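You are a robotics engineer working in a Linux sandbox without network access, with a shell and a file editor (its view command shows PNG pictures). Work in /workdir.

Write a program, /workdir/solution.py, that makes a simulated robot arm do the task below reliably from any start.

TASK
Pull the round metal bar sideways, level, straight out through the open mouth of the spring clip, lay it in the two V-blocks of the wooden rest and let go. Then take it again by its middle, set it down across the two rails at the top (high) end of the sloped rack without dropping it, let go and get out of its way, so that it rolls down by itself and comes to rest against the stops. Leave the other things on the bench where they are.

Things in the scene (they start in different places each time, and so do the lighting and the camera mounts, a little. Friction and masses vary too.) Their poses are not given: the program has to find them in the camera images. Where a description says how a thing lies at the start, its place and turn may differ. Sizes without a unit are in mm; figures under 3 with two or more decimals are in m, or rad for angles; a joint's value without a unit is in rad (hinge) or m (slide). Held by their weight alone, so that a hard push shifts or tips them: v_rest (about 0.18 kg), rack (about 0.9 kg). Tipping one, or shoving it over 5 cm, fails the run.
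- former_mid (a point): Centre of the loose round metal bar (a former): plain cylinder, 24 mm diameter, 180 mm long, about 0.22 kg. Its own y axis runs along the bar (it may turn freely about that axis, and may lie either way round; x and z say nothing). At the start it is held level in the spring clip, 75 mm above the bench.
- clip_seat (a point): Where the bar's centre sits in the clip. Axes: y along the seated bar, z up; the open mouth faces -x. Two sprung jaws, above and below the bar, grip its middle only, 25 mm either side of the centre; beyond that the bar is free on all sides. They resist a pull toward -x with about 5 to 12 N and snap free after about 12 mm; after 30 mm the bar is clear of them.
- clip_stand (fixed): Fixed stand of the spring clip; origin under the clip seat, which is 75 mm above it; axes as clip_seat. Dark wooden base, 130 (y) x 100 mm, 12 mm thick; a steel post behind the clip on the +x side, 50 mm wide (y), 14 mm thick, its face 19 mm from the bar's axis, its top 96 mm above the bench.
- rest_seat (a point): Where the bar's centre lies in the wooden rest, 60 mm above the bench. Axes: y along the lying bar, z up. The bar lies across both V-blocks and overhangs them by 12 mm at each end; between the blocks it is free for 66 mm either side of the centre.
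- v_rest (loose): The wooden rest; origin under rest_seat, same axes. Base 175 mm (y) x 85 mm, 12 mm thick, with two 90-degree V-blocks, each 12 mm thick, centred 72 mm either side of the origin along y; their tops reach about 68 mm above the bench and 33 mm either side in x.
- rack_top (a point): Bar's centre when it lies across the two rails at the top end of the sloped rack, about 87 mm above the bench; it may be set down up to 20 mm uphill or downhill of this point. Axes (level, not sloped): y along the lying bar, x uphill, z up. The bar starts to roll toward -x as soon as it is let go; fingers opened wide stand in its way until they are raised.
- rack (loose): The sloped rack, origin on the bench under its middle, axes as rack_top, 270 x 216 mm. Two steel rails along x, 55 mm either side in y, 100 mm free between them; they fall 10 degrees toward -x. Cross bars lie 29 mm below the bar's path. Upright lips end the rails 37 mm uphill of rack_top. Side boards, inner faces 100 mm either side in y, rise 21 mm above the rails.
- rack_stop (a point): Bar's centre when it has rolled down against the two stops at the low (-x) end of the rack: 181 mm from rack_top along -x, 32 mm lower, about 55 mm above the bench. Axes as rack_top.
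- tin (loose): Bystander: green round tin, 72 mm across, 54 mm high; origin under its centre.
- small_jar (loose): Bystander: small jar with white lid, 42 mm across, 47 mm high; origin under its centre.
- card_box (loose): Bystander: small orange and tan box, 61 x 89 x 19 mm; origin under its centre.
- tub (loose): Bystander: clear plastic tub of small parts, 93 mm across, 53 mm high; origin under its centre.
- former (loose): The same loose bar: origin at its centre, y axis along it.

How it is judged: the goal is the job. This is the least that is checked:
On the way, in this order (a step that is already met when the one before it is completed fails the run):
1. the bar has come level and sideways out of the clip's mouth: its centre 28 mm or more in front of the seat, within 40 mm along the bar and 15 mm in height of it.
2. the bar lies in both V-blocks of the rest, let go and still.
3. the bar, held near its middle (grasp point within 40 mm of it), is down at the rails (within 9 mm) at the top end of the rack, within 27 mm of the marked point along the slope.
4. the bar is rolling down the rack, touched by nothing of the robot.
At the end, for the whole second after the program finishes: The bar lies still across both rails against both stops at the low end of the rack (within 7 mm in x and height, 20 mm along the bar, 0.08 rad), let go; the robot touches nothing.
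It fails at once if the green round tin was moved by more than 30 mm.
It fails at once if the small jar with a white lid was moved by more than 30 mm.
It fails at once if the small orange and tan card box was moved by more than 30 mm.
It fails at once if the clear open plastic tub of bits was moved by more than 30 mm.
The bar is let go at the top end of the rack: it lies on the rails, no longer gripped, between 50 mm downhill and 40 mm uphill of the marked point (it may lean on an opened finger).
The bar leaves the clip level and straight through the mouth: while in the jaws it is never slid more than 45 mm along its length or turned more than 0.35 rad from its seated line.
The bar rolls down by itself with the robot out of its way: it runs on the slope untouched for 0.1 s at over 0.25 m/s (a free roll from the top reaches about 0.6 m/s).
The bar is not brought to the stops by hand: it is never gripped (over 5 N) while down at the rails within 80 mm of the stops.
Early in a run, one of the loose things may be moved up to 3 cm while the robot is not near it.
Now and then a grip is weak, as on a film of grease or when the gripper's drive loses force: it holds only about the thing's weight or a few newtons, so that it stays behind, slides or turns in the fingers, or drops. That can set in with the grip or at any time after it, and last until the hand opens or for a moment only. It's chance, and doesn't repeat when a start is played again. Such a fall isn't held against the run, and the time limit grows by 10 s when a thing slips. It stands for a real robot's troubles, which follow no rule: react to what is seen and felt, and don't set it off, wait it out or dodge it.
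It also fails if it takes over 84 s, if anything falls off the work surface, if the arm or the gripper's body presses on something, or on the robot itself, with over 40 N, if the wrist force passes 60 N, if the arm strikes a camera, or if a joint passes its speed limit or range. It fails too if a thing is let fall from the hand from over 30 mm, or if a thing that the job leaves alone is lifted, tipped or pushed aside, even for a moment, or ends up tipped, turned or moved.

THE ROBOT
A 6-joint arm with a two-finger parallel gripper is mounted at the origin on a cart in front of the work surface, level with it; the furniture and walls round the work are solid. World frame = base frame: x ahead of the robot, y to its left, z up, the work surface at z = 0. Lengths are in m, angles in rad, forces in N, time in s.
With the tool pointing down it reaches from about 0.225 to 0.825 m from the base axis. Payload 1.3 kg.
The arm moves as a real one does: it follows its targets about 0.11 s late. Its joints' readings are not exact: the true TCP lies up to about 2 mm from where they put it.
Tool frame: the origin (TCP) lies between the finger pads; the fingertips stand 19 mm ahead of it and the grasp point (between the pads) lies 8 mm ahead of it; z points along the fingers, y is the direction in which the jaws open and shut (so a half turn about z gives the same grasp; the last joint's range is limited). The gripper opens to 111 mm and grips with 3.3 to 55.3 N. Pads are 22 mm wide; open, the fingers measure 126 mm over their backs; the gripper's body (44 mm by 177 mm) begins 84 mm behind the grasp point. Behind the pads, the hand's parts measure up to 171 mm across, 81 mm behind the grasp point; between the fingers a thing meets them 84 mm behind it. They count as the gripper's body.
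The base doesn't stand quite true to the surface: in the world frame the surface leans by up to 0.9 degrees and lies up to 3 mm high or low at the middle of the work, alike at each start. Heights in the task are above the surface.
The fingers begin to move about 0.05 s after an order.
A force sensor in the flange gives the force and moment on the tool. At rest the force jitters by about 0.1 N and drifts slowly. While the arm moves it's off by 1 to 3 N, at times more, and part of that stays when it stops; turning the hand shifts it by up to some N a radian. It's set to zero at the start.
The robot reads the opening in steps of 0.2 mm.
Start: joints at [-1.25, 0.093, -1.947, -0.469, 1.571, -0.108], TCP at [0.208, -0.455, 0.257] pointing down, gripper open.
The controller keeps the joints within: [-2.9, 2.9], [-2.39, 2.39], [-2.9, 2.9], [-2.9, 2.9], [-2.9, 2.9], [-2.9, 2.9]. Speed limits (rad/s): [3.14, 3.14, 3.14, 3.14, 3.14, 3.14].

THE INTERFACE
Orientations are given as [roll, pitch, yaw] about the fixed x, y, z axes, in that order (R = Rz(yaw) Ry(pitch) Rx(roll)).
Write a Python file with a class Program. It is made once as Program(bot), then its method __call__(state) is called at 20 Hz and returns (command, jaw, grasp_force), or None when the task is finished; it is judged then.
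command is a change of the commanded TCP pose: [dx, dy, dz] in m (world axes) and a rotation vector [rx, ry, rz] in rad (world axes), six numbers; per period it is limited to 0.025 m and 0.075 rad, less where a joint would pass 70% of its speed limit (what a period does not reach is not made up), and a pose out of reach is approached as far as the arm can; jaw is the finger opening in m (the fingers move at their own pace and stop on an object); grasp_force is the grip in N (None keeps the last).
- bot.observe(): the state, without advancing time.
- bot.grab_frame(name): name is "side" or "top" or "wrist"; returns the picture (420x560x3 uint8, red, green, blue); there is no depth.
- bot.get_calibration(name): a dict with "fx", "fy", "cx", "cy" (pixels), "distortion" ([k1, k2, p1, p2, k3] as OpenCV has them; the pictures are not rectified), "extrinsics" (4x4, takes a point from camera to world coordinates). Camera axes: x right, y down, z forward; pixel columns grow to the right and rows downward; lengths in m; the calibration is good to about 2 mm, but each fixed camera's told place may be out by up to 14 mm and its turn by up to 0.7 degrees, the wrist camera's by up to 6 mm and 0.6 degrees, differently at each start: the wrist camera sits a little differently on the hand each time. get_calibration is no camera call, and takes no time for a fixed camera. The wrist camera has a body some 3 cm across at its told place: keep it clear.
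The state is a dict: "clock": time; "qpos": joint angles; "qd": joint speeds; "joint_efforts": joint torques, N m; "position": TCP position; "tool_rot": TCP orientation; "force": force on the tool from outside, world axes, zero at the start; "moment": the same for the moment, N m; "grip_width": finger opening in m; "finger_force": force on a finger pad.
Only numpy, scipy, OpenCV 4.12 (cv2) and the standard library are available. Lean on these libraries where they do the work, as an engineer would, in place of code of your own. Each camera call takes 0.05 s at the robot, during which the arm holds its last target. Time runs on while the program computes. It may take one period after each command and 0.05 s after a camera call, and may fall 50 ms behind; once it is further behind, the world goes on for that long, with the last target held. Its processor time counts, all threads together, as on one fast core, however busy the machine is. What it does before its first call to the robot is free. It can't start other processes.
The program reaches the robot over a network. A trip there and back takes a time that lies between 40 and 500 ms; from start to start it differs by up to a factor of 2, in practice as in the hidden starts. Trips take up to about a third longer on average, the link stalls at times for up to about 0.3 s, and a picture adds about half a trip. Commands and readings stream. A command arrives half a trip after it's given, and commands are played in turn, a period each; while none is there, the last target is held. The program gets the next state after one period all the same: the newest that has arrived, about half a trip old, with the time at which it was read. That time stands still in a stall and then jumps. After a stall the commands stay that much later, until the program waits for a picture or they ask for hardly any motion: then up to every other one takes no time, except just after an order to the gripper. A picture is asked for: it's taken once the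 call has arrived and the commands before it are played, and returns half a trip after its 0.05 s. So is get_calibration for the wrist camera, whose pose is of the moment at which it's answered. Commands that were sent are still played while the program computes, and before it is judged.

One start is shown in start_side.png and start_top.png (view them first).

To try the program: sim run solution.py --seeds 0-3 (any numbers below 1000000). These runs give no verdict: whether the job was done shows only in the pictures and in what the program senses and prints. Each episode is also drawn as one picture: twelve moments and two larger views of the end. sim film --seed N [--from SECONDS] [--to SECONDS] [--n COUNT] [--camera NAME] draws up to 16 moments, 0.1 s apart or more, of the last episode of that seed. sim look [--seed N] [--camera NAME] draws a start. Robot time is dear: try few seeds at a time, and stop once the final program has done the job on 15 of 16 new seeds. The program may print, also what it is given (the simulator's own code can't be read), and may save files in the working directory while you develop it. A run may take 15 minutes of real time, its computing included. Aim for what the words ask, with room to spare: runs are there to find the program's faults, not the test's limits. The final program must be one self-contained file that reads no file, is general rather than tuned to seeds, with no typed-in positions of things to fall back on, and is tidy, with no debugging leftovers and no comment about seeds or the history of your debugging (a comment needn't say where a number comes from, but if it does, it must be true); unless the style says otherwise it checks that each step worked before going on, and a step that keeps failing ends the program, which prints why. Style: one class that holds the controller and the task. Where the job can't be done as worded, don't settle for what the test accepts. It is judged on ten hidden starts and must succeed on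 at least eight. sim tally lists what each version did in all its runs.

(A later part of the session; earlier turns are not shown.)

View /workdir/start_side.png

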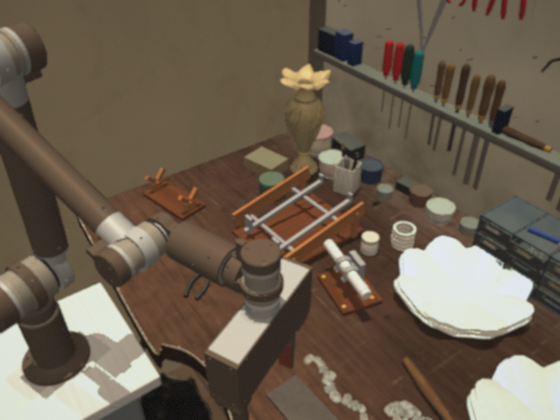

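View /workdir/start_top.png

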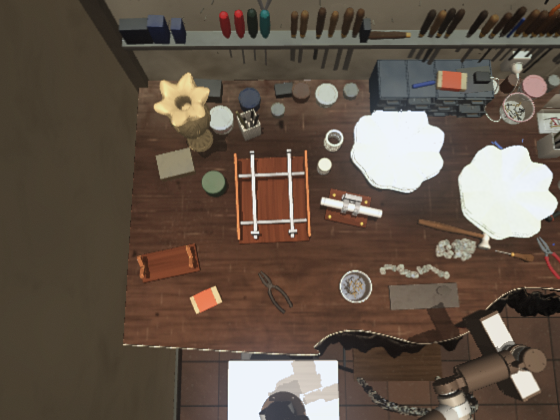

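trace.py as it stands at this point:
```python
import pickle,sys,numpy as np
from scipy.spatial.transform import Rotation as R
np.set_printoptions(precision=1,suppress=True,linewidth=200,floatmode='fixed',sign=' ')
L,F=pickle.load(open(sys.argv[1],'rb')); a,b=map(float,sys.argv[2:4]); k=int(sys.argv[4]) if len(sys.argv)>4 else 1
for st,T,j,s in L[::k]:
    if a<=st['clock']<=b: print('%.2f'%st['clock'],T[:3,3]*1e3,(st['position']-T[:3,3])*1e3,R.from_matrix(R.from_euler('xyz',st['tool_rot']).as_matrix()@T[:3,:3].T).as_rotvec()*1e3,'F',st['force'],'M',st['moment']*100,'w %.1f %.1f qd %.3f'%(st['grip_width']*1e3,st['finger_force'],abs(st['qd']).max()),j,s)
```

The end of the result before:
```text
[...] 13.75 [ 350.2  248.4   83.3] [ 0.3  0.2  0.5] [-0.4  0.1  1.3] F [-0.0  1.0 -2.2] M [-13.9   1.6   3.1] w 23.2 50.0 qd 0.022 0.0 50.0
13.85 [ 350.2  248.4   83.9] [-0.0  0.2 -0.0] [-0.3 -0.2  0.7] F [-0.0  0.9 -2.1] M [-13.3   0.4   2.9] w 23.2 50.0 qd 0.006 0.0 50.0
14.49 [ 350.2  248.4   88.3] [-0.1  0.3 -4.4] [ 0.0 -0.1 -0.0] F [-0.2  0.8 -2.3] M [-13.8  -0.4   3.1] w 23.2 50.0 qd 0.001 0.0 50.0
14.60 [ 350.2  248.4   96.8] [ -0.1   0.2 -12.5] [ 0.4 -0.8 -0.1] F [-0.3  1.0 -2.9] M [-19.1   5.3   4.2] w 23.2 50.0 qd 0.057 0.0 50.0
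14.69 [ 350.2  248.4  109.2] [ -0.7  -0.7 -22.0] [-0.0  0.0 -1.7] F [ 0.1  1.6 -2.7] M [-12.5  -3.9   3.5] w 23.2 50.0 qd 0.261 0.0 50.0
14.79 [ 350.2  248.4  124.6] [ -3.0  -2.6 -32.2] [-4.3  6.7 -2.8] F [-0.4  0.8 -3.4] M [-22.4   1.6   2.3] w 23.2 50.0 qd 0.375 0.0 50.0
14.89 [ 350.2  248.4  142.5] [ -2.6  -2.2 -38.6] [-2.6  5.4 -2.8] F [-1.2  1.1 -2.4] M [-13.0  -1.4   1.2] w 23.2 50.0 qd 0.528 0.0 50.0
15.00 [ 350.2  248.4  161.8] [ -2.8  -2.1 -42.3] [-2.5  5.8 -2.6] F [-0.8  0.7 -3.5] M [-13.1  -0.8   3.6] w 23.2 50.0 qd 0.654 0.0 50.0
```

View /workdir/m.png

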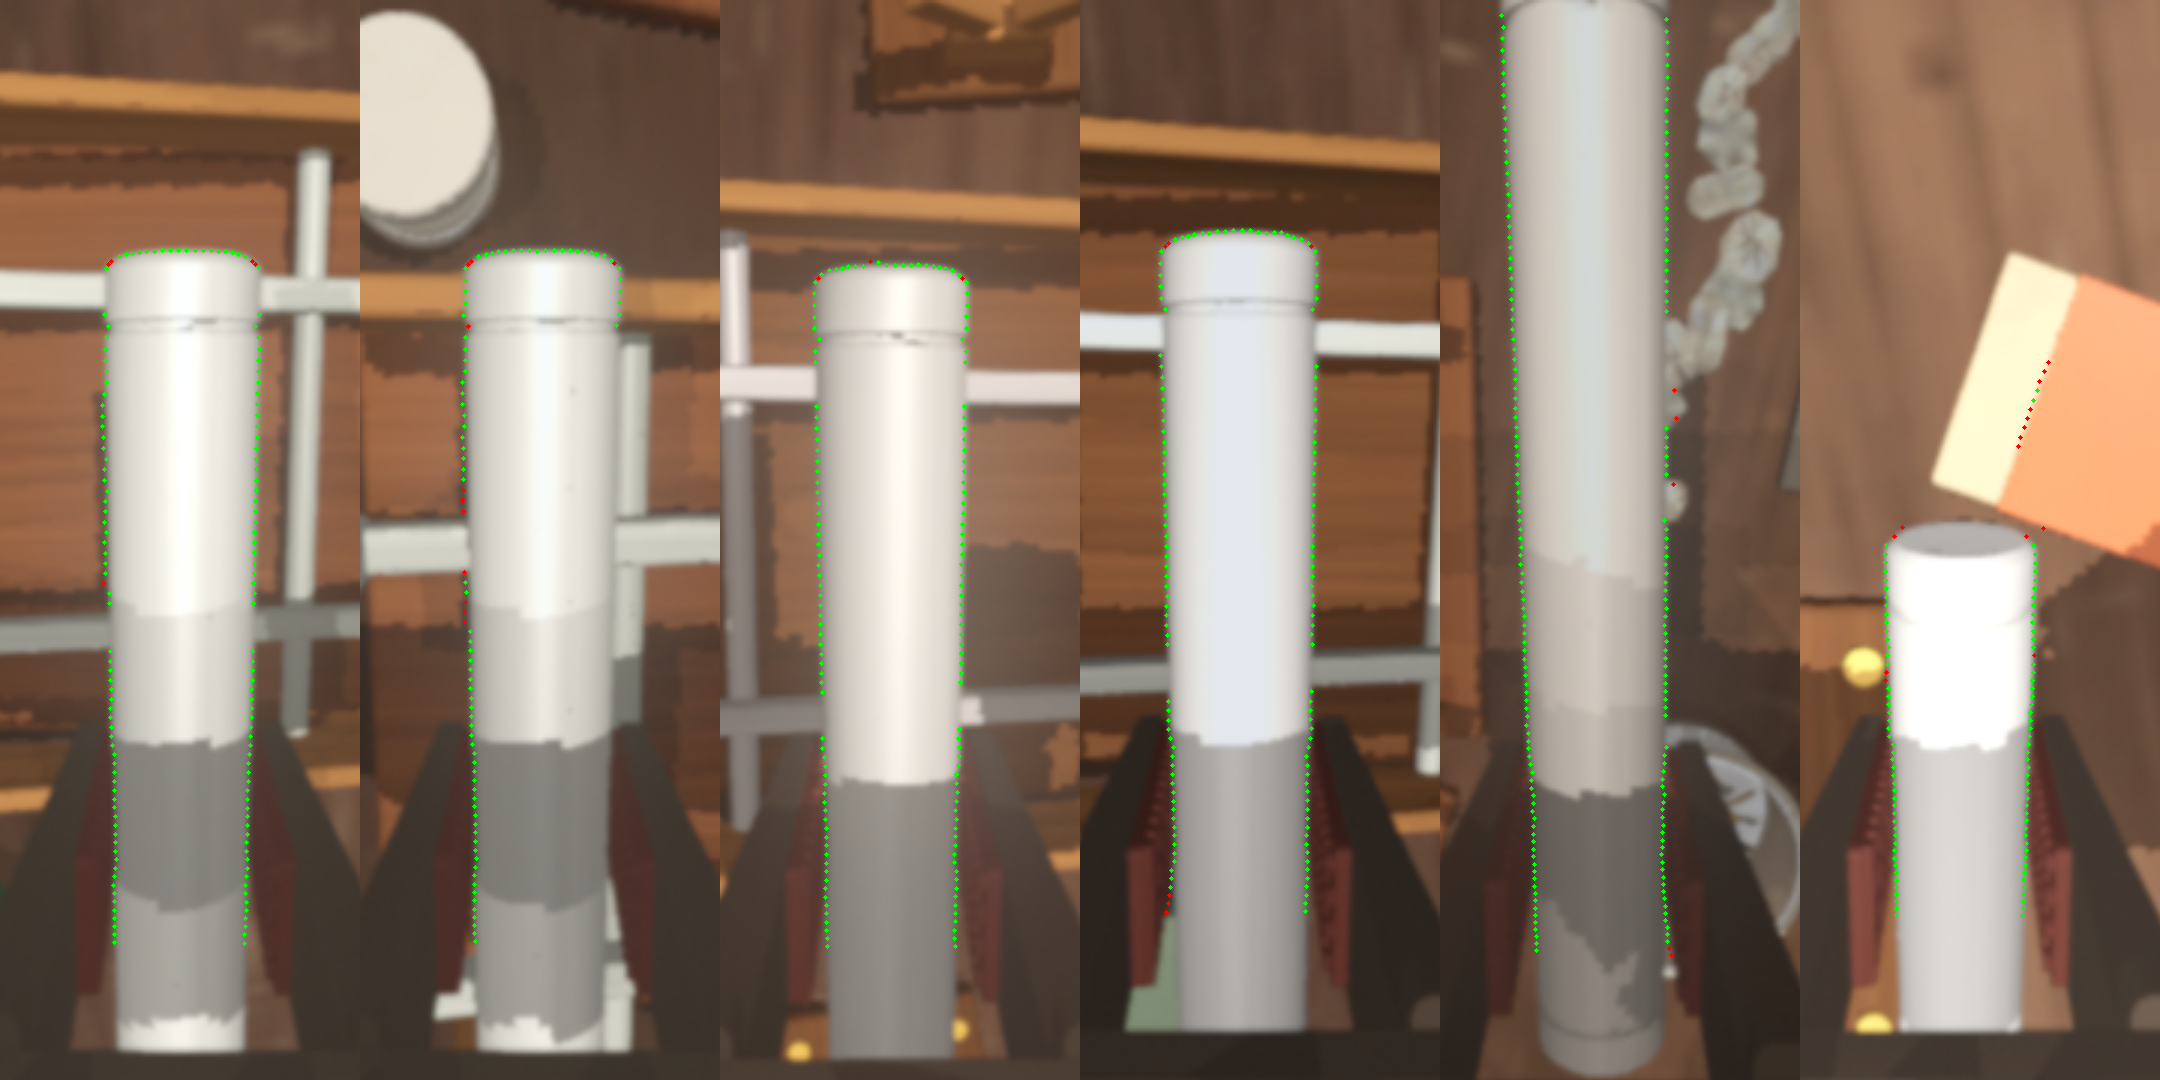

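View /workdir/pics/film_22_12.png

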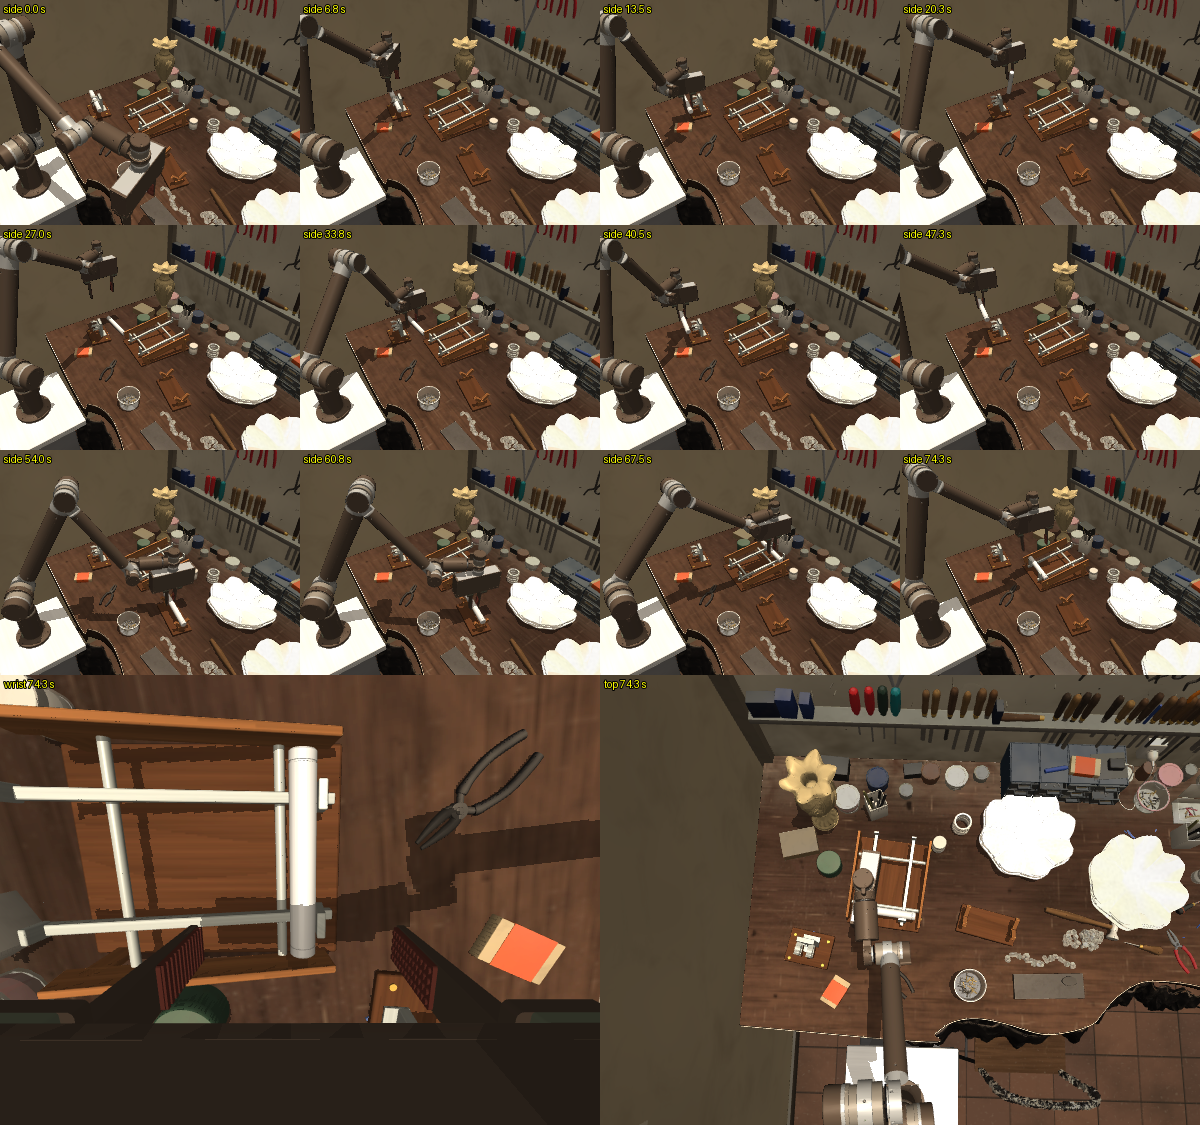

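```bash
cd /workdir; sim film --seed 12 --from 12.3 --to 14.1 --n 6 --camera wrist; sim film --seed 12 --from 12.3 --to 16 --n 4 --camera side
```

```text
picture: /workdir/pics/part_0_12.png
picture: /workdir/pics/part_1_12.png
```

View /workdir/pics/part_0_12.png

View /workdir/pics/part_1_12.png

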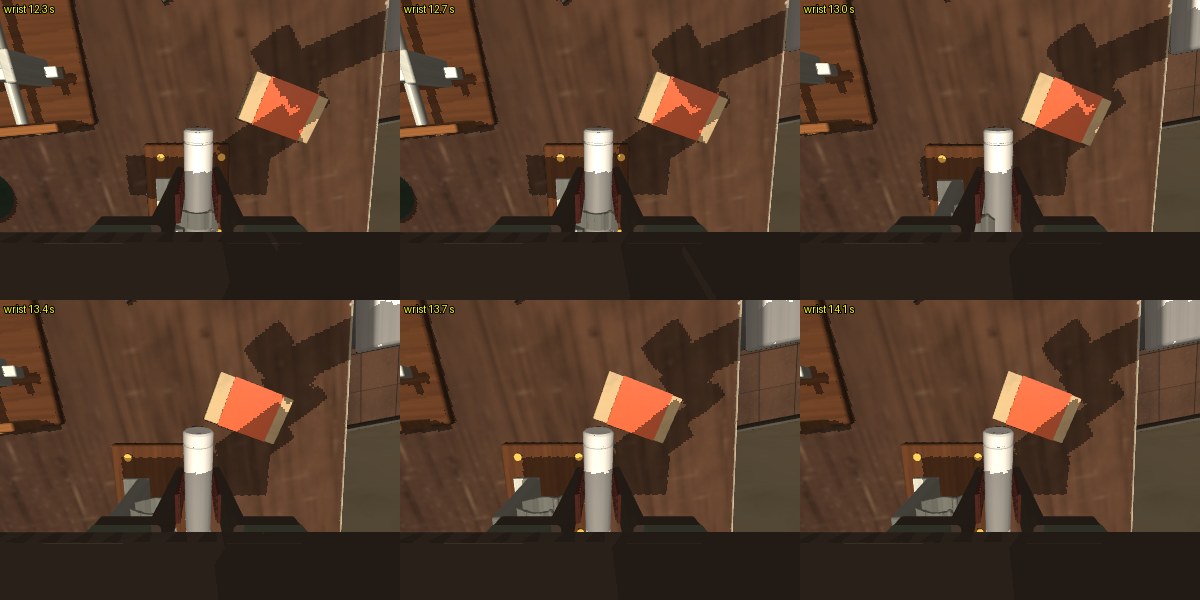

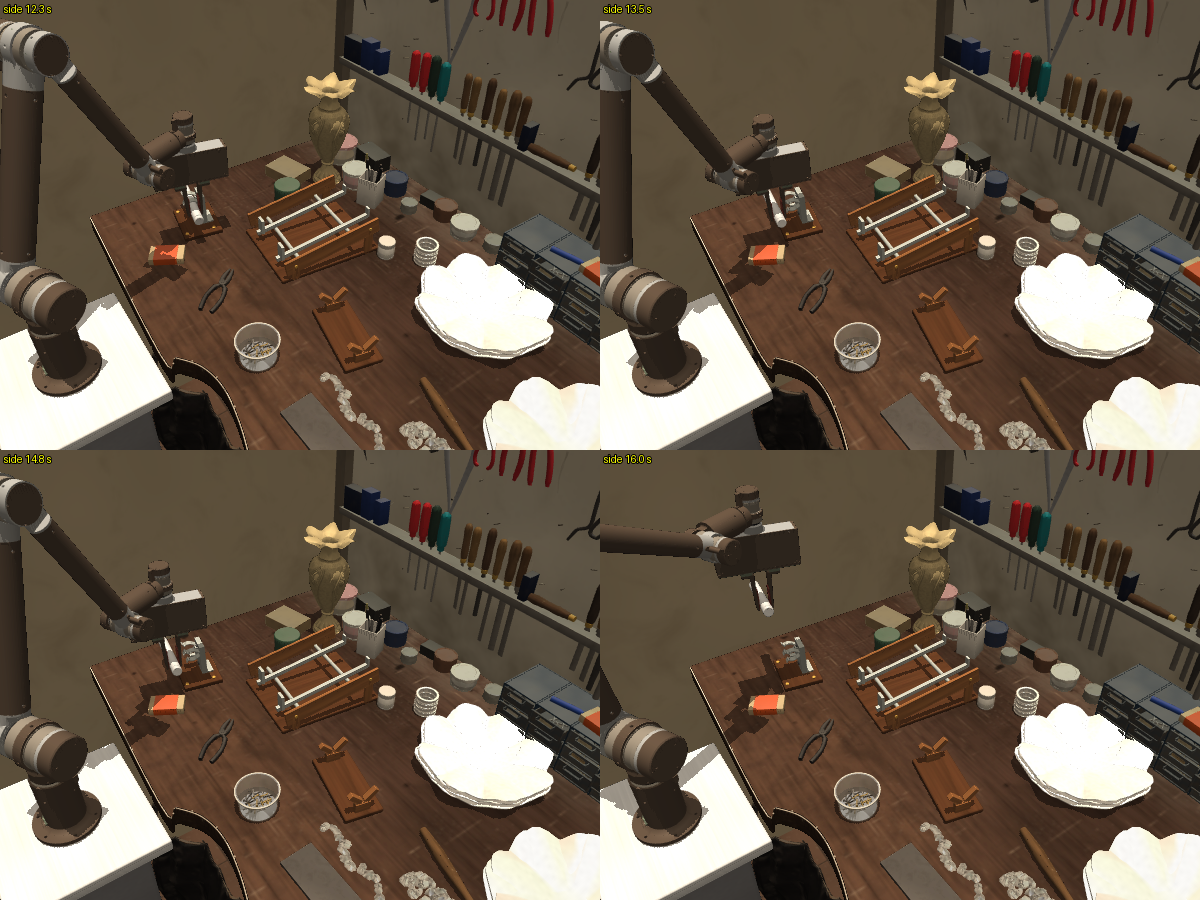

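```bash
cd /workdir; python3 trace.py d/r413_239.pkl 22.8 25.3 2; echo;  python3 trace.py d/r413_239.pkl 33 35.5 2; echo; python3 trace.py d/r413_239.pkl 42.8 45.6 2
```

```text
22.89 [ 535.0  270.6   34.1] [-0.3  1.0  3.5] [ 2.0  0.0  1.6] F [-0.3  0.7 -0.4] M [12.8 -1.7  2.8] w 23.6 10.0 qd 0.072 0.0 10.0
22.99 [ 535.0  270.5   32.9] [-0.1  0.8  3.6] [ 0.9 -0.3  3.3] F [-0.2  0.7 -0.5] M [11.3 -5.6  0.4] w 23.6 10.0 qd 0.030 0.0 10.0
23.09 [ 535.0  270.5   31.7] [ 0.1  0.6  3.6] [ 0.1 -0.6  4.2] F [-0.7  0.6 -0.3] M [ 7.1 -2.7  1.6] w 23.6 10.0 qd 0.026 0.0 10.0
23.19 [ 535.0  270.5   30.5] [ 0.2  0.5  3.6] [-0.3 -0.8  3.4] F [-0.7  0.6 -0.6] M [ 4.7 -1.1  1.9] w 23.6 10.0 qd 0.027 0.0 10.0
23.29 [ 535.0  270.4   29.3] [-0.0  0.3  3.3] [-0.2 -0.1  1.8] F [-0.2  0.5 -0.4] M [ 9.9 -1.8  1.9] w 23.6 10.0 qd 0.029 0.0 10.0
23.39 [ 535.0  270.4   28.1] [-0.0  0.1  3.3] [-0.4 -0.0  1.2] F [-0.7  0.5 -0.7] M [ 6.2 -1.1  3.0] w 23.6 10.0 qd 0.028 0.0 10.0
23.49 [ 535.0  270.4   26.9] [-0.0 -0.0  3.3] [-0.8 -0.0  0.7] F [-0.6  0.1 -0.7] M [ 1.4  1.0  4.3] w 23.6 10.0 qd 0.029 0.0 10.0
23.59 [ 535.0  270.3   25.7] [ 0.0  0.0  3.3] [-0.7 -0.2  0.2] F [-0.5  0.5 -0.8] M [ 4.6 -0.9  2.5] w 23.6 10.0 qd 0.032 0.0 10.0
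23.69 [ 535.0  270.3   24.5] [ 0.0  0.1  3.4] [-0.7 -0.3  0.1] F [-0.0  0.3 -0.8] M [ 1.0 -1.7  2.3] w 23.6 10.0 qd 0.030 0.0 10.0
23.79 [ 535.0  270.2   23.3] [ 0.3  0.3  3.9] [-0.0 -1.5  0.2] F [-0.4  0.4  0.2] M [ 3.9  6.7  5.1] w 23.6 10.0 qd 0.061 0.0 10.0
23.89 [ 535.0  270.4   27.1] [ 1.1  0.5 -0.0] [ 1.3 -4.6  0.4] F [-1.4  0.5  3.9] M [-3.0 19.1  5.2] w 23.6 10.0 qd 0.044 0.0 10.0
24.00 [ 535.0  270.4   29.1] [ 1.9  0.8 -2.1] [ 2.4 -7.7  0.6] F [-1.8 -0.0  6.8] M [-9.0 33.7  6.6] w 23.6 10.0 qd 0.045 0.0 10.0
24.10 [ 535.0  270.4   29.1] [ 2.0  0.9 -2.1] [ 2.5 -8.1  0.6] F [-0.9  0.3  6.3] M [ 1.2  5.2  7.8] w 23.6 10.0 qd 0.035 0.036 10.0
24.19 [ 535.0  270.4   29.1] [ 1.5  0.7 -2.1] [ 1.9 -5.1 -1.4] F [ 0.8  1.6  4.9] M [ 15.8 -28.2   1.8] w 23.8 2.6 qd 0.106 0.036 10.0
24.29 [ 535.0  270.4   29.1] [-2.0 -1.5 -5.9] [-7.1  8.2 -1.3] F [-1.2  0.2 -0.8] M [-5.6  4.4  2.4] w 33.1 0.0 qd 0.039 0.036 10.0
24.39 [ 535.0  270.4   29.1] [-1.3 -1.3 -4.3] [-6.9  5.0 -1.2] F [-0.9  0.1  0.2] M [-2.9  2.6  0.6] w 35.6 0.0 qd 0.045 0.036 10.0
24.50 [ 535.0  270.4   29.1] [-0.9 -0.8 -2.9] [-4.6  3.4 -1.1] F [ 0.4  0.9  0.4] M [ 1.0 -3.5  1.7] w 36.0 0.0 qd 0.034 0.036 10.0
24.59 [ 535.0  270.4   30.3] [-0.8 -0.6 -3.0] [-3.3  2.5 -1.2] F [-0.3  0.6  0.4] M [-2.9 -2.5  3.2] w 36.0 0.0 qd 0.020 0.036 10.0
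24.69 [ 535.0  270.4   39.4] [ -0.7  -0.4 -11.2] [-2.1  1.7 -1.1] F [-0.0  0.4  0.7] M [-2.8 -2.2  2.5] w 36.0 0.0 qd 0.028 0.036 10.0
24.79 [ 535.0  270.4   54.8] [ -1.0  -0.4 -25.7] [-2.1  2.7 -0.9] F [-0.2  1.2  0.4] M [-3.2 -3.5  1.1] w 36.0 0.0 qd 0.086 0.036 10.0
24.89 [ 535.0  270.4   71.5] [ -1.9  -0.7 -36.8] [-2.7  5.1 -0.6] F [-0.3  1.6 -0.6] M [-1.1 -2.4  3.2] w 36.0 0.0 qd 0.241 0.036 10.0
24.99 [ 535.0  270.4   84.3] [ -2.7  -0.9 -36.9] [-2.8  6.1 -0.5] F [-0.1  0.7 -1.0] M [-0.3 -0.3  2.6] w 36.0 0.0 qd 0.365 0.036 10.0
25.09 [ 535.0  270.4   89.1] [ -2.0  -0.7 -24.7] [-1.8  3.4 -0.6] F [-1.4  0.4  0.9] M [-2.8 -3.0  2.6] w 36.0 0.0 qd 0.390 0.036 10.0
25.19 [ 535.0  270.4   93.9] [ -1.4  -0.5 -14.6] [-0.9  0.9 -0.5] F [-0.2  1.3 -0.1] M [-1.0 -3.8  1.4] w 36.0 0.0 qd 0.285 0.111 10.0
25.29 [ 535.0  270.4  106.9] [ -0.9  -0.2 -19.1] [-0.3 -0.5 -0.3] F [-0.1  0.4  0.5] M [ 1.2 -2.0  2.4] w 36.2 0.0 qd 0.135 0.111 10.0

33.04 [ 535.6  348.8   17.5] [ 0.0  0.5  6.6] [ 0.5 -0.6  0.3] F [-0.7  0.7  0.7] M [-1.3 -4.8 -0.1] w 50.1 0.0 qd 0.037 0.05 10.0
33.14 [ 535.6  348.9   15.5] [ 0.0  0.5  6.6] [ 0.3 -0.4  0.2] F [-0.4  0.6  0.4] M [-0.7 -4.2  1.4] w 50.1 0.0 qd 0.046 0.05 10.0
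33.24 [ 535.6  348.9   15.5] [-0.2  0.3  4.3] [ 0.0  0.2  0.3] F [-0.6  0.6  0.4] M [-0.6 -2.6  1.3] w 50.1 0.0 qd 0.042 0.05 10.0
33.34 [ 535.6  348.9   15.5] [-0.3  0.4  2.3] [ 0.0  0.3  0.3] F [-0.5  0.8  0.3] M [-1.9 -2.9  1.8] w 50.1 0.0 qd 0.044 0.05 10.0
33.44 [ 535.6  348.9   15.5] [ 0.1  0.7  1.9] [ 0.7 -2.1 -9.9] F [-2.5  0.0  3.9] M [-22.1  24.1   3.7] w 49.9 1.5 qd 0.021 0.05 10.0
33.54 [ 535.6  348.8   18.2] [ 0.1  0.8 -0.7] [ 0.4 -2.5 -9.5] F [-3.9 -1.2  6.1] M [-40.9  50.5  -4.6] w 49.9 3.0 qd 0.017 0.05 10.0
33.64 [ 535.6  348.8   18.9] [ 0.1  0.8 -1.5] [ 0.3 -2.4 -9.6] F [-3.9 -1.1  5.5] M [-41.2  50.4  -5.2] w 49.9 2.8 qd 0.005 0.05 10.0
33.74 [ 535.6  348.8   18.9] [ 0.1  0.8 -1.5] [ 0.2 -2.5 -9.6] F [-3.7 -1.3  5.6] M [-41.3  51.0  -5.8] w 49.9 2.8 qd 0.003 0.05 10.0
33.85 [ 535.6  348.8   18.9] [ 0.1  0.7 -1.5] [ 0.1 -2.0 -9.4] F [-3.0 -0.8  6.0] M [-33.6  36.6  -3.3] w 49.9 2.8 qd 0.004 0.05 10.0
33.95 [ 535.6  348.8   18.9] [ 0.1  0.7 -1.5] [ 0.0 -1.9 -9.3] F [-2.7 -0.8  5.9] M [-30.1  31.1  -3.6] w 49.9 2.8 qd 0.001 0.05 10.0
34.04 [ 535.6  348.8   18.9] [ 0.1  0.7 -1.5] [ 0.1 -1.9 -9.3] F [-2.8 -0.7  6.0] M [-29.4  29.2  -4.1] w 49.9 2.8 qd 0.004 0.05 10.0
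34.15 [ 535.6  348.8   18.9] [ 0.1  0.8 -1.5] [ 0.1 -1.9 -9.3] F [-2.6 -0.6  5.9] M [-28.3  29.4  -3.9] w 49.9 2.8 qd 0.002 0.05 10.0
34.24 [ 535.6  348.8   18.9] [ 0.1  0.7 -1.5] [ 0.1 -1.9 -9.3] F [-2.9 -0.6  5.9] M [-30.0  31.3  -1.8] w 49.9 2.8 qd 0.003 0.05 10.0
34.34 [ 535.6  348.8   18.9] [ 0.1  0.8 -1.5] [ 0.1 -1.9 -9.3] F [-3.0 -0.6  6.0] M [-29.3  29.0  -2.4] w 49.9 2.8 qd 0.002 0.05 10.0
34.45 [ 535.6  348.8   18.9] [ 0.1  0.8 -1.5] [ 0.1 -1.9 -9.3] F [-2.8 -0.7  6.0] M [-30.4  31.3  -3.7] w 49.9 2.8 qd 0.002 0.05 10.0
34.54 [ 535.6  348.8   18.9] [ 0.1  0.7 -1.5] [ 0.1 -1.9 -9.3] F [-2.7 -0.8  5.9] M [-28.4  30.9  -2.7] w 49.9 2.8 qd 0.002 0.05 10.0
34.64 [ 535.6  348.8   18.9] [ 0.1  0.7 -1.5] [ 0.1 -1.9 -9.3] F [-2.7 -0.6  5.8] M [-28.4  30.9  -2.7] w 49.9 2.8 qd 0.002 0.05 10.0
34.74 [ 535.6  348.8   18.9] [ 0.1  0.7 -1.5] [ 0.1 -1.9 -9.3] F [-2.8 -0.8  6.0] M [-27.3  30.5  -3.4] w 49.9 2.8 qd 0.002 0.05 10.0
34.84 [ 535.6  348.8   18.9] [ 0.1  0.8 -1.5] [ 0.1 -1.9 -9.3] F [-2.6 -0.7  6.0] M [-29.3  31.6  -1.8] w 49.9 2.8 qd 0.003 0.05 10.0
34.95 [ 535.6  348.8   18.9] [ 0.1  0.7 -1.5] [ 0.1 -1.9 -9.3] F [-2.7 -0.7  6.0] M [-28.5  31.1  -3.0] w 49.9 2.8 qd 0.002 0.05 10.0
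35.05 [ 535.6  348.8   18.9] [ 0.1  0.7 -1.5] [ 0.1 -1.9 -9.3] F [-2.6 -0.7  6.0] M [-29.8  30.1  -2.9] w 49.9 2.8 qd 0.002 0.05 10.0
35.14 [ 535.6  348.8   18.9] [ 0.1  0.7 -1.5] [ 0.1 -1.9 -9.3] F [-2.7 -0.7  6.1] M [-28.1  30.6  -3.8] w 49.9 2.8 qd 0.003 0.05 10.0
35.24 [ 535.6  348.8   18.9] [ 0.1  0.7 -1.5] [ 0.1 -1.9 -9.3] F [-2.6 -0.8  5.9] M [-28.7  30.7  -2.0] w 49.9 2.8 qd 0.001 0.05 10.0
35.34 [ 535.6  348.8   18.9] [ 0.1  0.7 -1.5] [ 0.1 -1.9 -9.3] F [-2.8 -0.6  6.2] M [-28.5  31.3  -3.2] w 49.9 2.8 qd 0.004 0.05 10.0
35.45 [ 535.6  348.8   18.9] [ 0.1  0.7 -1.5] [ 0.1 -1.9 -9.3] F [-2.7 -0.6  5.9] M [-28.6  28.9  -4.2] w 49.9 2.8 qd 0.002 0.0 10.0

42.83 [ 399.9  331.1   79.3] [-5.9  1.4  0.5] [-0.1  0.0 -0.1] F [-0.2  0.9 -2.3] M [ 7.8 -6.2  1.6] w 23.2 50.0 qd 0.047 0.0 50.0
42.93 [ 402.3  330.6   79.3] [-5.9  1.4  0.5] [-0.0  0.0 -0.0] F [-0.6  0.7 -2.6] M [ 7.6 -6.4  3.1] w 23.2 50.0 qd 0.047 0.0 50.0
43.04 [ 404.8  330.1   79.3] [-6.9  1.7 -0.1] [ 0.4  3.1 -1.4] F [-2.2  0.7 -2.1] M [ 7.5 27.5 -4.5] w 23.2 50.0 qd 0.036 0.0 50.0
43.13 [ 407.2  329.6   79.2] [-8.9  3.4 -0.3] [-0.4  3.5  3.9] F [-2.0  0.4 -2.4] M [ 0.8 29.3 -3.5] w 23.2 50.0 qd 0.050 0.0 50.0
43.23 [ 409.7  329.1   79.2] [-10.5   5.7  -0.1] [ 3.7  5.5  6.2] F [-3.5  2.3 -2.2] M [ 28.8  53.6 -12.3] w 23.2 50.0 qd 0.075 0.0 50.0
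43.34 [ 412.1  328.6   79.2] [-8.9  4.2 -0.1] [ 1.9  3.8  5.2] F [-3.2  1.4 -2.4] M [18.0 44.9 -9.3] w 23.2 50.0 qd 0.057 0.0 50.0
43.43 [ 414.6  328.1   79.2] [-7.0  2.7  0.4] [-0.6 -0.2  3.8] F [-2.2  1.1 -2.7] M [13.8 15.7 -3.4] w 23.2 50.0 qd 0.071 0.0 50.0
43.53 [ 417.0  327.6   79.2] [-4.6  0.9  1.0] [-2.8 -4.3  6.9] F [ 0.0  1.3 -4.1] M [  9.7 -20.4   3.9] w 23.2 50.0 qd 0.405 0.0 50.0
43.63 [ 417.0  327.6   79.2] [ 0.3 -3.1  0.9] [-4.1 -4.2  2.1] F [-0.9  0.7 -2.4] M [-4.5 -0.6  3.4] w 23.2 50.0 qd 0.363 0.0 50.0
43.73 [ 417.0  327.6   79.2] [ 1.1 -2.5  0.4] [-1.0 -0.5 -9.5] F [-0.8  0.9 -2.3] M [ 2.9  1.2  0.7] w 23.2 50.0 qd 0.053 0.0 50.0
43.84 [ 417.0  327.6   79.2] [ 1.1 -0.5  1.0] [-0.2 -2.1 -5.0] F [-0.1  0.9 -2.1] M [ 6.0 -6.9  4.0] w 23.2 50.0 qd 0.016 0.0 50.0
43.93 [ 417.0  327.6   79.2] [ 1.1 -0.6  0.9] [-0.1 -1.7 -4.3] F [-0.4  0.8 -2.4] M [ 8.5 -3.7  0.6] w 23.2 50.0 qd 0.025 0.0 50.0
44.03 [ 417.0  327.6   79.2] [ 1.2 -0.9  0.8] [ 0.2 -1.0 -4.6] F [-0.7  1.1 -2.4] M [ 9.1  1.0  0.4] w 23.2 50.0 qd 0.009 0.0 50.0
44.14 [ 417.0  327.6   79.2] [ 1.2 -0.9  0.8] [ 0.3 -0.8 -4.1] F [-0.4  1.1 -2.3] M [ 10.7   2.1   1.3] w 23.2 50.0 qd 0.003 0.0 50.0
44.24 [ 417.0  327.6   79.2] [ 1.1 -0.8  0.8] [-0.1 -1.1 -3.1] F [-0.4  1.0 -2.7] M [ 8.8 -4.0  3.0] w 23.2 50.0 qd 0.003 0.0 50.0
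44.33 [ 416.1  327.8   79.2] [ 1.9 -0.8  0.7] [ 0.2 -0.8 -2.8] F [-0.3  0.8 -2.4] M [ 9.3 -4.2  3.1] w 23.2 50.0 qd 0.007 0.0 50.0
44.43 [ 413.5  328.4   79.2] [ 4.7 -1.4  0.8] [ 0.3 -0.9 -2.9] F [-0.4  0.6 -2.5] M [10.8 -5.4  1.7] w 23.2 50.0 qd 0.003 0.0 50.0
44.54 [ 409.3  329.2   79.2] [ 8.9 -2.4  0.7] [-0.1 -0.9 -3.0] F [-0.1  0.4 -2.4] M [ 4.3 -6.1  2.2] w 23.2 50.0 qd 0.042 0.0 50.0
44.64 [ 403.8  330.3   79.3] [13.2 -2.0  0.6] [-1.5 -2.1  9.1] F [ 1.0  1.3 -2.7] M [ 12.5 -26.0   3.8] w 23.2 50.0 qd 0.389 0.0 50.0
44.73 [ 397.5  331.5   79.3] [18.2 -5.0 -0.3] [-13.9 -10.2  11.5] F [ 3.6  0.3 -1.4] M [ -8.0 -77.5  21.7] w 23.2 50.0 qd 0.109 0.0 50.0
44.83 [ 390.8  332.9   79.3] [19.7 -5.2 -0.6] [-10.1  -7.5   4.7] F [ 4.6 -0.1 -2.0] M [-10.4 -70.5  19.0] w 23.2 50.0 qd 0.222 0.0 50.0
44.93 [ 384.3  334.2   79.4] [11.7 -0.0 -3.0] [  9.4  17.9 -12.0] F [-1.9  3.0 -2.0] M [41.2 26.1 -3.8] w 23.2 50.0 qd 0.674 0.0 50.0
45.04 [ 378.4  335.4   79.4] [ 9.4  1.8 -1.7] [  0.7   6.9  10.8] F [-0.4  1.6 -2.1] M [ 2.2 -6.9  2.6] w 23.2 50.0 qd 0.380 0.0 50.0
45.13 [ 373.5  336.3   79.4] [ 9.6  0.7 -0.8] [ 0.1  4.3  2.7] F [-0.1  0.6 -2.1] M [ 2.1 -3.5  3.8] w 23.2 50.0 qd 0.147 0.0 50.0
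45.23 [ 370.0  337.0   79.5] [ 9.1 -0.7 -0.2] [ 1.5  3.2  7.5] F [ 0.3  0.3 -1.8] M [ 2.2 -7.7  3.9] w 23.2 50.0 qd 0.108 0.0 50.0
45.33 [ 368.2  337.4   79.5] [ 7.4 -1.8  0.2] [ 1.5  2.2  1.2] F [-1.0  0.6 -2.2] M [ 3.9 -4.8  2.4] w 23.2 50.0 qd 0.087 0.0 50.0
45.44 [ 368.0  337.4   79.5] [ 4.5 -2.1  0.4] [ 0.6  1.0 -2.8] F [ 0.2  0.3 -2.1] M [ 3.7 -6.5  3.1] w 23.2 50.0 qd 0.055 0.0 50.0
45.53 [ 368.0  337.4   79.5] [ 1.8 -0.9  0.5] [ 1.1  1.0 -1.7] F [ 0.2  1.2 -2.3] M [ 9.5 -2.9  1.8] w 23.2 50.0 qd 0.051 0.0 50.0
```

```bash
cd /workdir; python3 trace.py d/r413_239.pkl 35.4 37.3 1
```

```text
35.45 [ 535.6  348.8   18.9] [ 0.1  0.7 -1.5] [ 0.1 -1.9 -9.3] F [-2.7 -0.6  5.9] M [-28.6  28.9  -4.2] w 49.9 2.8 qd 0.002 0.0 10.0
35.49 [ 535.6  348.8   18.9] [ 0.1  0.7 -1.5] [ 0.1 -1.9 -9.3] F [-2.7 -0.5  5.8] M [-29.5  30.2  -3.6] w 49.9 2.8 qd 0.002 0.0 10.0
35.54 [ 535.6  348.8   18.9] [ 0.1  0.8 -1.5] [ 0.1 -1.9 -9.3] F [-2.8 -0.6  5.9] M [-29.1  32.0  -5.1] w 49.9 2.8 qd 0.002 0.0 10.0
35.59 [ 535.6  348.8   18.9] [ 0.9  0.5 -1.5] [-0.1 -3.6 -3.4] F [ 2.0  1.7  2.4] M [  3.0 -52.0   2.6] w 46.5 1.2 qd 0.238 0.0 10.0
35.65 [ 535.6  348.8   18.9] [ 1.2 -0.2 -1.5] [-1.5 -3.5  3.4] F [ 2.0  0.5  3.0] M [ -0.7 -57.3   0.6] w 39.0 1.4 qd 0.112 0.0 10.0
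35.69 [ 535.6  348.8   18.9] [ 0.7 -0.2 -1.5] [-2.2 -2.6  5.6] F [ 1.2  0.5  3.4] M [ -9.7 -50.2   3.4] w 32.7 1.5 qd 0.073 0.0 10.0
35.74 [ 535.6  348.8   18.9] [ 0.8 -0.1 -1.5] [-1.8 -2.4  7.7] F [ 2.1  0.8  3.6] M [  1.1 -60.4   4.6] w 25.0 1.7 qd 0.035 0.0 10.0
35.79 [ 535.6  348.8   18.9] [ 0.6 -0.1 -1.5] [-1.7 -1.5  7.4] F [ 1.6  0.9  4.5] M [ -0.7 -47.0   3.4] w 23.8 11.2 qd 0.035 0.0 10.0
35.84 [ 535.6  348.8   18.9] [ 0.6 -0.1 -1.5] [-2.2 -1.5  7.5] F [ 2.5  0.9  4.3] M [  3.5 -60.6   1.7] w 23.8 10.8 qd 0.032 0.0 10.0
35.89 [ 535.6  348.8   18.9] [ 0.5 -0.1 -1.5] [-1.3 -0.6  7.7] F [ 2.9  1.6  2.9] M [ 14.3 -76.0   5.5] w 23.8 10.5 qd 0.021 0.0 10.0
35.94 [ 535.6  348.8   19.7] [ 0.2 -0.1 -2.2] [-2.4 -0.0  8.1] F [ 2.6  1.2  2.7] M [  6.7 -71.9   4.9] w 23.8 10.4 qd 0.023 0.0 50.0
35.99 [ 535.6  348.8   21.2] [ 0.0 -0.2 -3.7] [-1.9  1.2  7.9] F [ 2.5  1.5  2.1] M [  6.6 -66.9   6.1] w 23.8 10.3 qd 0.020 0.0 50.0
36.04 [ 535.6  348.8   21.9] [-0.2 -0.2 -4.4] [-2.1  1.8  7.9] F [ 2.1  1.1  1.8] M [  2.3 -61.6   5.8] w 23.8 10.3 qd 0.015 0.0 50.0
36.09 [ 535.6  348.8   21.9] [-0.4 -0.2 -4.4] [-2.3  2.5  8.0] F [ 2.0  0.9  1.2] M [  1.5 -54.1   5.7] w 23.2 50.3 qd 0.019 0.0 50.0
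36.14 [ 535.6  348.8   21.9] [-0.9 -0.3 -4.4] [-1.9  4.5  7.8] F [ 1.8  1.0  0.1] M [  1.4 -42.3   5.5] w 23.2 50.1 qd 0.058 0.0 50.0
36.19 [ 535.6  348.8   21.9] [-1.8 -0.3 -4.3] [-2.1  7.5  6.5] F [ 0.8  0.8 -0.4] M [ -3.5 -19.5   3.9] w 23.2 50.0 qd 0.061 0.0 50.0
36.25 [ 535.6  348.8   21.9] [-3.0 -0.1 -4.2] [-1.3 10.9  5.3] F [-0.2  1.2 -1.6] M [-3.2 -1.0  3.9] w 23.2 50.0 qd 0.037 0.0 50.0
36.29 [ 535.6  348.8   22.7] [-3.2  0.2 -4.5] [  0.6  11.7   4.2] F [-0.2  0.6 -2.2] M [-0.5 -2.6  2.3] w 23.2 50.0 qd 0.058 0.0 50.0
36.35 [ 535.6  348.8   24.4] [-3.1  0.8 -5.5] [  4.3  12.0   3.1] F [ 0.2  0.8 -2.4] M [ 1.9 -5.3  3.1] w 23.2 50.0 qd 0.062 0.0 50.0
36.39 [ 535.6  348.8   26.2] [-3.5  1.6 -6.8] [  7.5  13.1   2.9] F [-0.7  0.2 -2.2] M [ 1.1 -5.1  2.6] w 23.2 50.0 qd 0.097 0.0 50.0
36.45 [ 535.6  348.8   26.9] [-3.5  1.5 -7.2] [  5.9  11.9   3.0] F [-0.3  0.9 -2.3] M [ 7.5 -5.0  2.5] w 23.2 50.0 qd 0.071 0.0 50.0
36.50 [ 535.6  348.8   27.4] [-3.3  1.2 -7.3] [  4.7  10.7   2.2] F [-0.4  1.1 -3.1] M [11.6 -2.0  1.7] w 23.2 50.0 qd 0.039 0.0 50.0
36.54 [ 535.6  348.8   28.9] [-2.9  0.7 -7.7] [ 3.3  9.3  1.7] F [-0.2  0.7 -2.4] M [ 8.3 -3.9  1.5] w 23.2 50.0 qd 0.062 0.0 50.0
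36.59 [ 535.6  348.8   31.4] [-2.4  0.3 -8.3] [ 2.3  7.4  1.1] F [ 0.2  0.1 -3.1] M [ 5.2 -4.3  1.3] w 23.2 50.0 qd 0.069 0.0 50.0
36.65 [ 535.6  348.8   34.8] [-2.1  0.3 -9.6] [ 2.1  5.4  1.1] F [-0.2  1.0 -1.9] M [ 9.1 -4.4  2.7] w 23.2 50.0 qd 0.052 0.0 50.0
36.69 [ 535.6  348.8   39.1] [ -2.2   0.4 -13.1] [ 2.1  5.4  1.2] F [ 0.2  1.1 -2.3] M [12.4 -2.1  1.1] w 23.2 50.0 qd 0.051 0.0 50.0
36.74 [ 535.6  348.8   44.2] [ -2.4  -0.1 -17.6] [ 0.4  6.2  0.8] F [ 0.3  0.8 -2.9] M [10.1 -1.6  2.5] w 23.2 50.0 qd 0.073 0.0 50.0
36.79 [ 535.6  348.8   50.2] [ -2.5  -0.5 -22.3] [-1.1  6.6  0.5] F [-0.1  0.9 -2.9] M [ 6.4 -2.1  2.9] w 23.2 50.0 qd 0.095 0.0 50.0
36.85 [ 535.6  348.8   57.0] [ -2.8  -0.5 -26.1] [-1.3  6.9  0.6] F [-0.5  0.6 -3.1] M [13.2 -1.1  2.1] w 23.2 50.0 qd 0.136 0.0 50.0
36.89 [ 535.6  348.8   64.4] [ -3.0  -0.5 -30.7] [-1.5  7.3  0.5] F [-0.7  1.0 -3.4] M [ 8.6  0.9  2.2] w 23.2 50.0 qd 0.174 0.0 50.0
36.94 [ 535.6  348.8   72.4] [ -2.6  -0.6 -34.2] [-1.8  6.5  0.5] F [-0.0  1.0 -2.8] M [10.1 -2.0  3.1] w 23.2 50.0 qd 0.211 0.0 50.0
37.00 [ 535.6  348.8   80.9] [ -1.9  -0.5 -36.0] [-1.7  4.5  0.3] F [-0.8  0.8 -2.9] M [ 6.9 -3.4  3.3] w 23.2 50.0 qd 0.258 0.0 50.0
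37.05 [ 535.6  348.8   89.9] [ -1.5  -0.1 -38.2] [-0.6  3.2  0.6] F [-0.8  1.1 -1.9] M [11.4 -5.1  1.0] w 23.2 50.0 qd 0.295 0.0 50.0
37.09 [ 535.6  348.8   99.3] [ -1.2   0.1 -41.5] [-0.1  2.4  0.6] F [-0.3  1.7 -2.6] M [11.5 -3.3  1.6] w 23.2 50.0 qd 0.327 0.0 50.0
37.15 [ 535.6  348.8  108.8] [ -0.9   0.1 -42.1] [-0.2  1.9  0.4] F [ 1.2  1.2 -2.8] M [ 8.8 -5.3  1.6] w 23.2 50.0 qd 0.368 0.0 50.0
37.20 [ 535.6  348.8  118.6] [ -1.0   0.1 -43.8] [-0.1  1.9  0.4] F [-0.0  0.7 -3.1] M [ 9.7 -2.5  1.2] w 23.2 50.0 qd 0.397 0.0 50.0
37.24 [ 535.6  348.8  128.4] [ -1.1   0.2 -46.4] [ 0.0  2.1  0.5] F [-0.3  0.5 -2.7] M [11.8 -1.4  2.2] w 23.2 50.0 qd 0.417 0.0 50.0
37.30 [ 535.6  348.8  138.1] [ -1.0   0.1 -45.7] [-0.1  1.9  0.5] F [-0.1  0.7 -3.2] M [ 9.8 -0.8  2.5] w 23.2 50.0 qd 0.444 0.0 50.0
```

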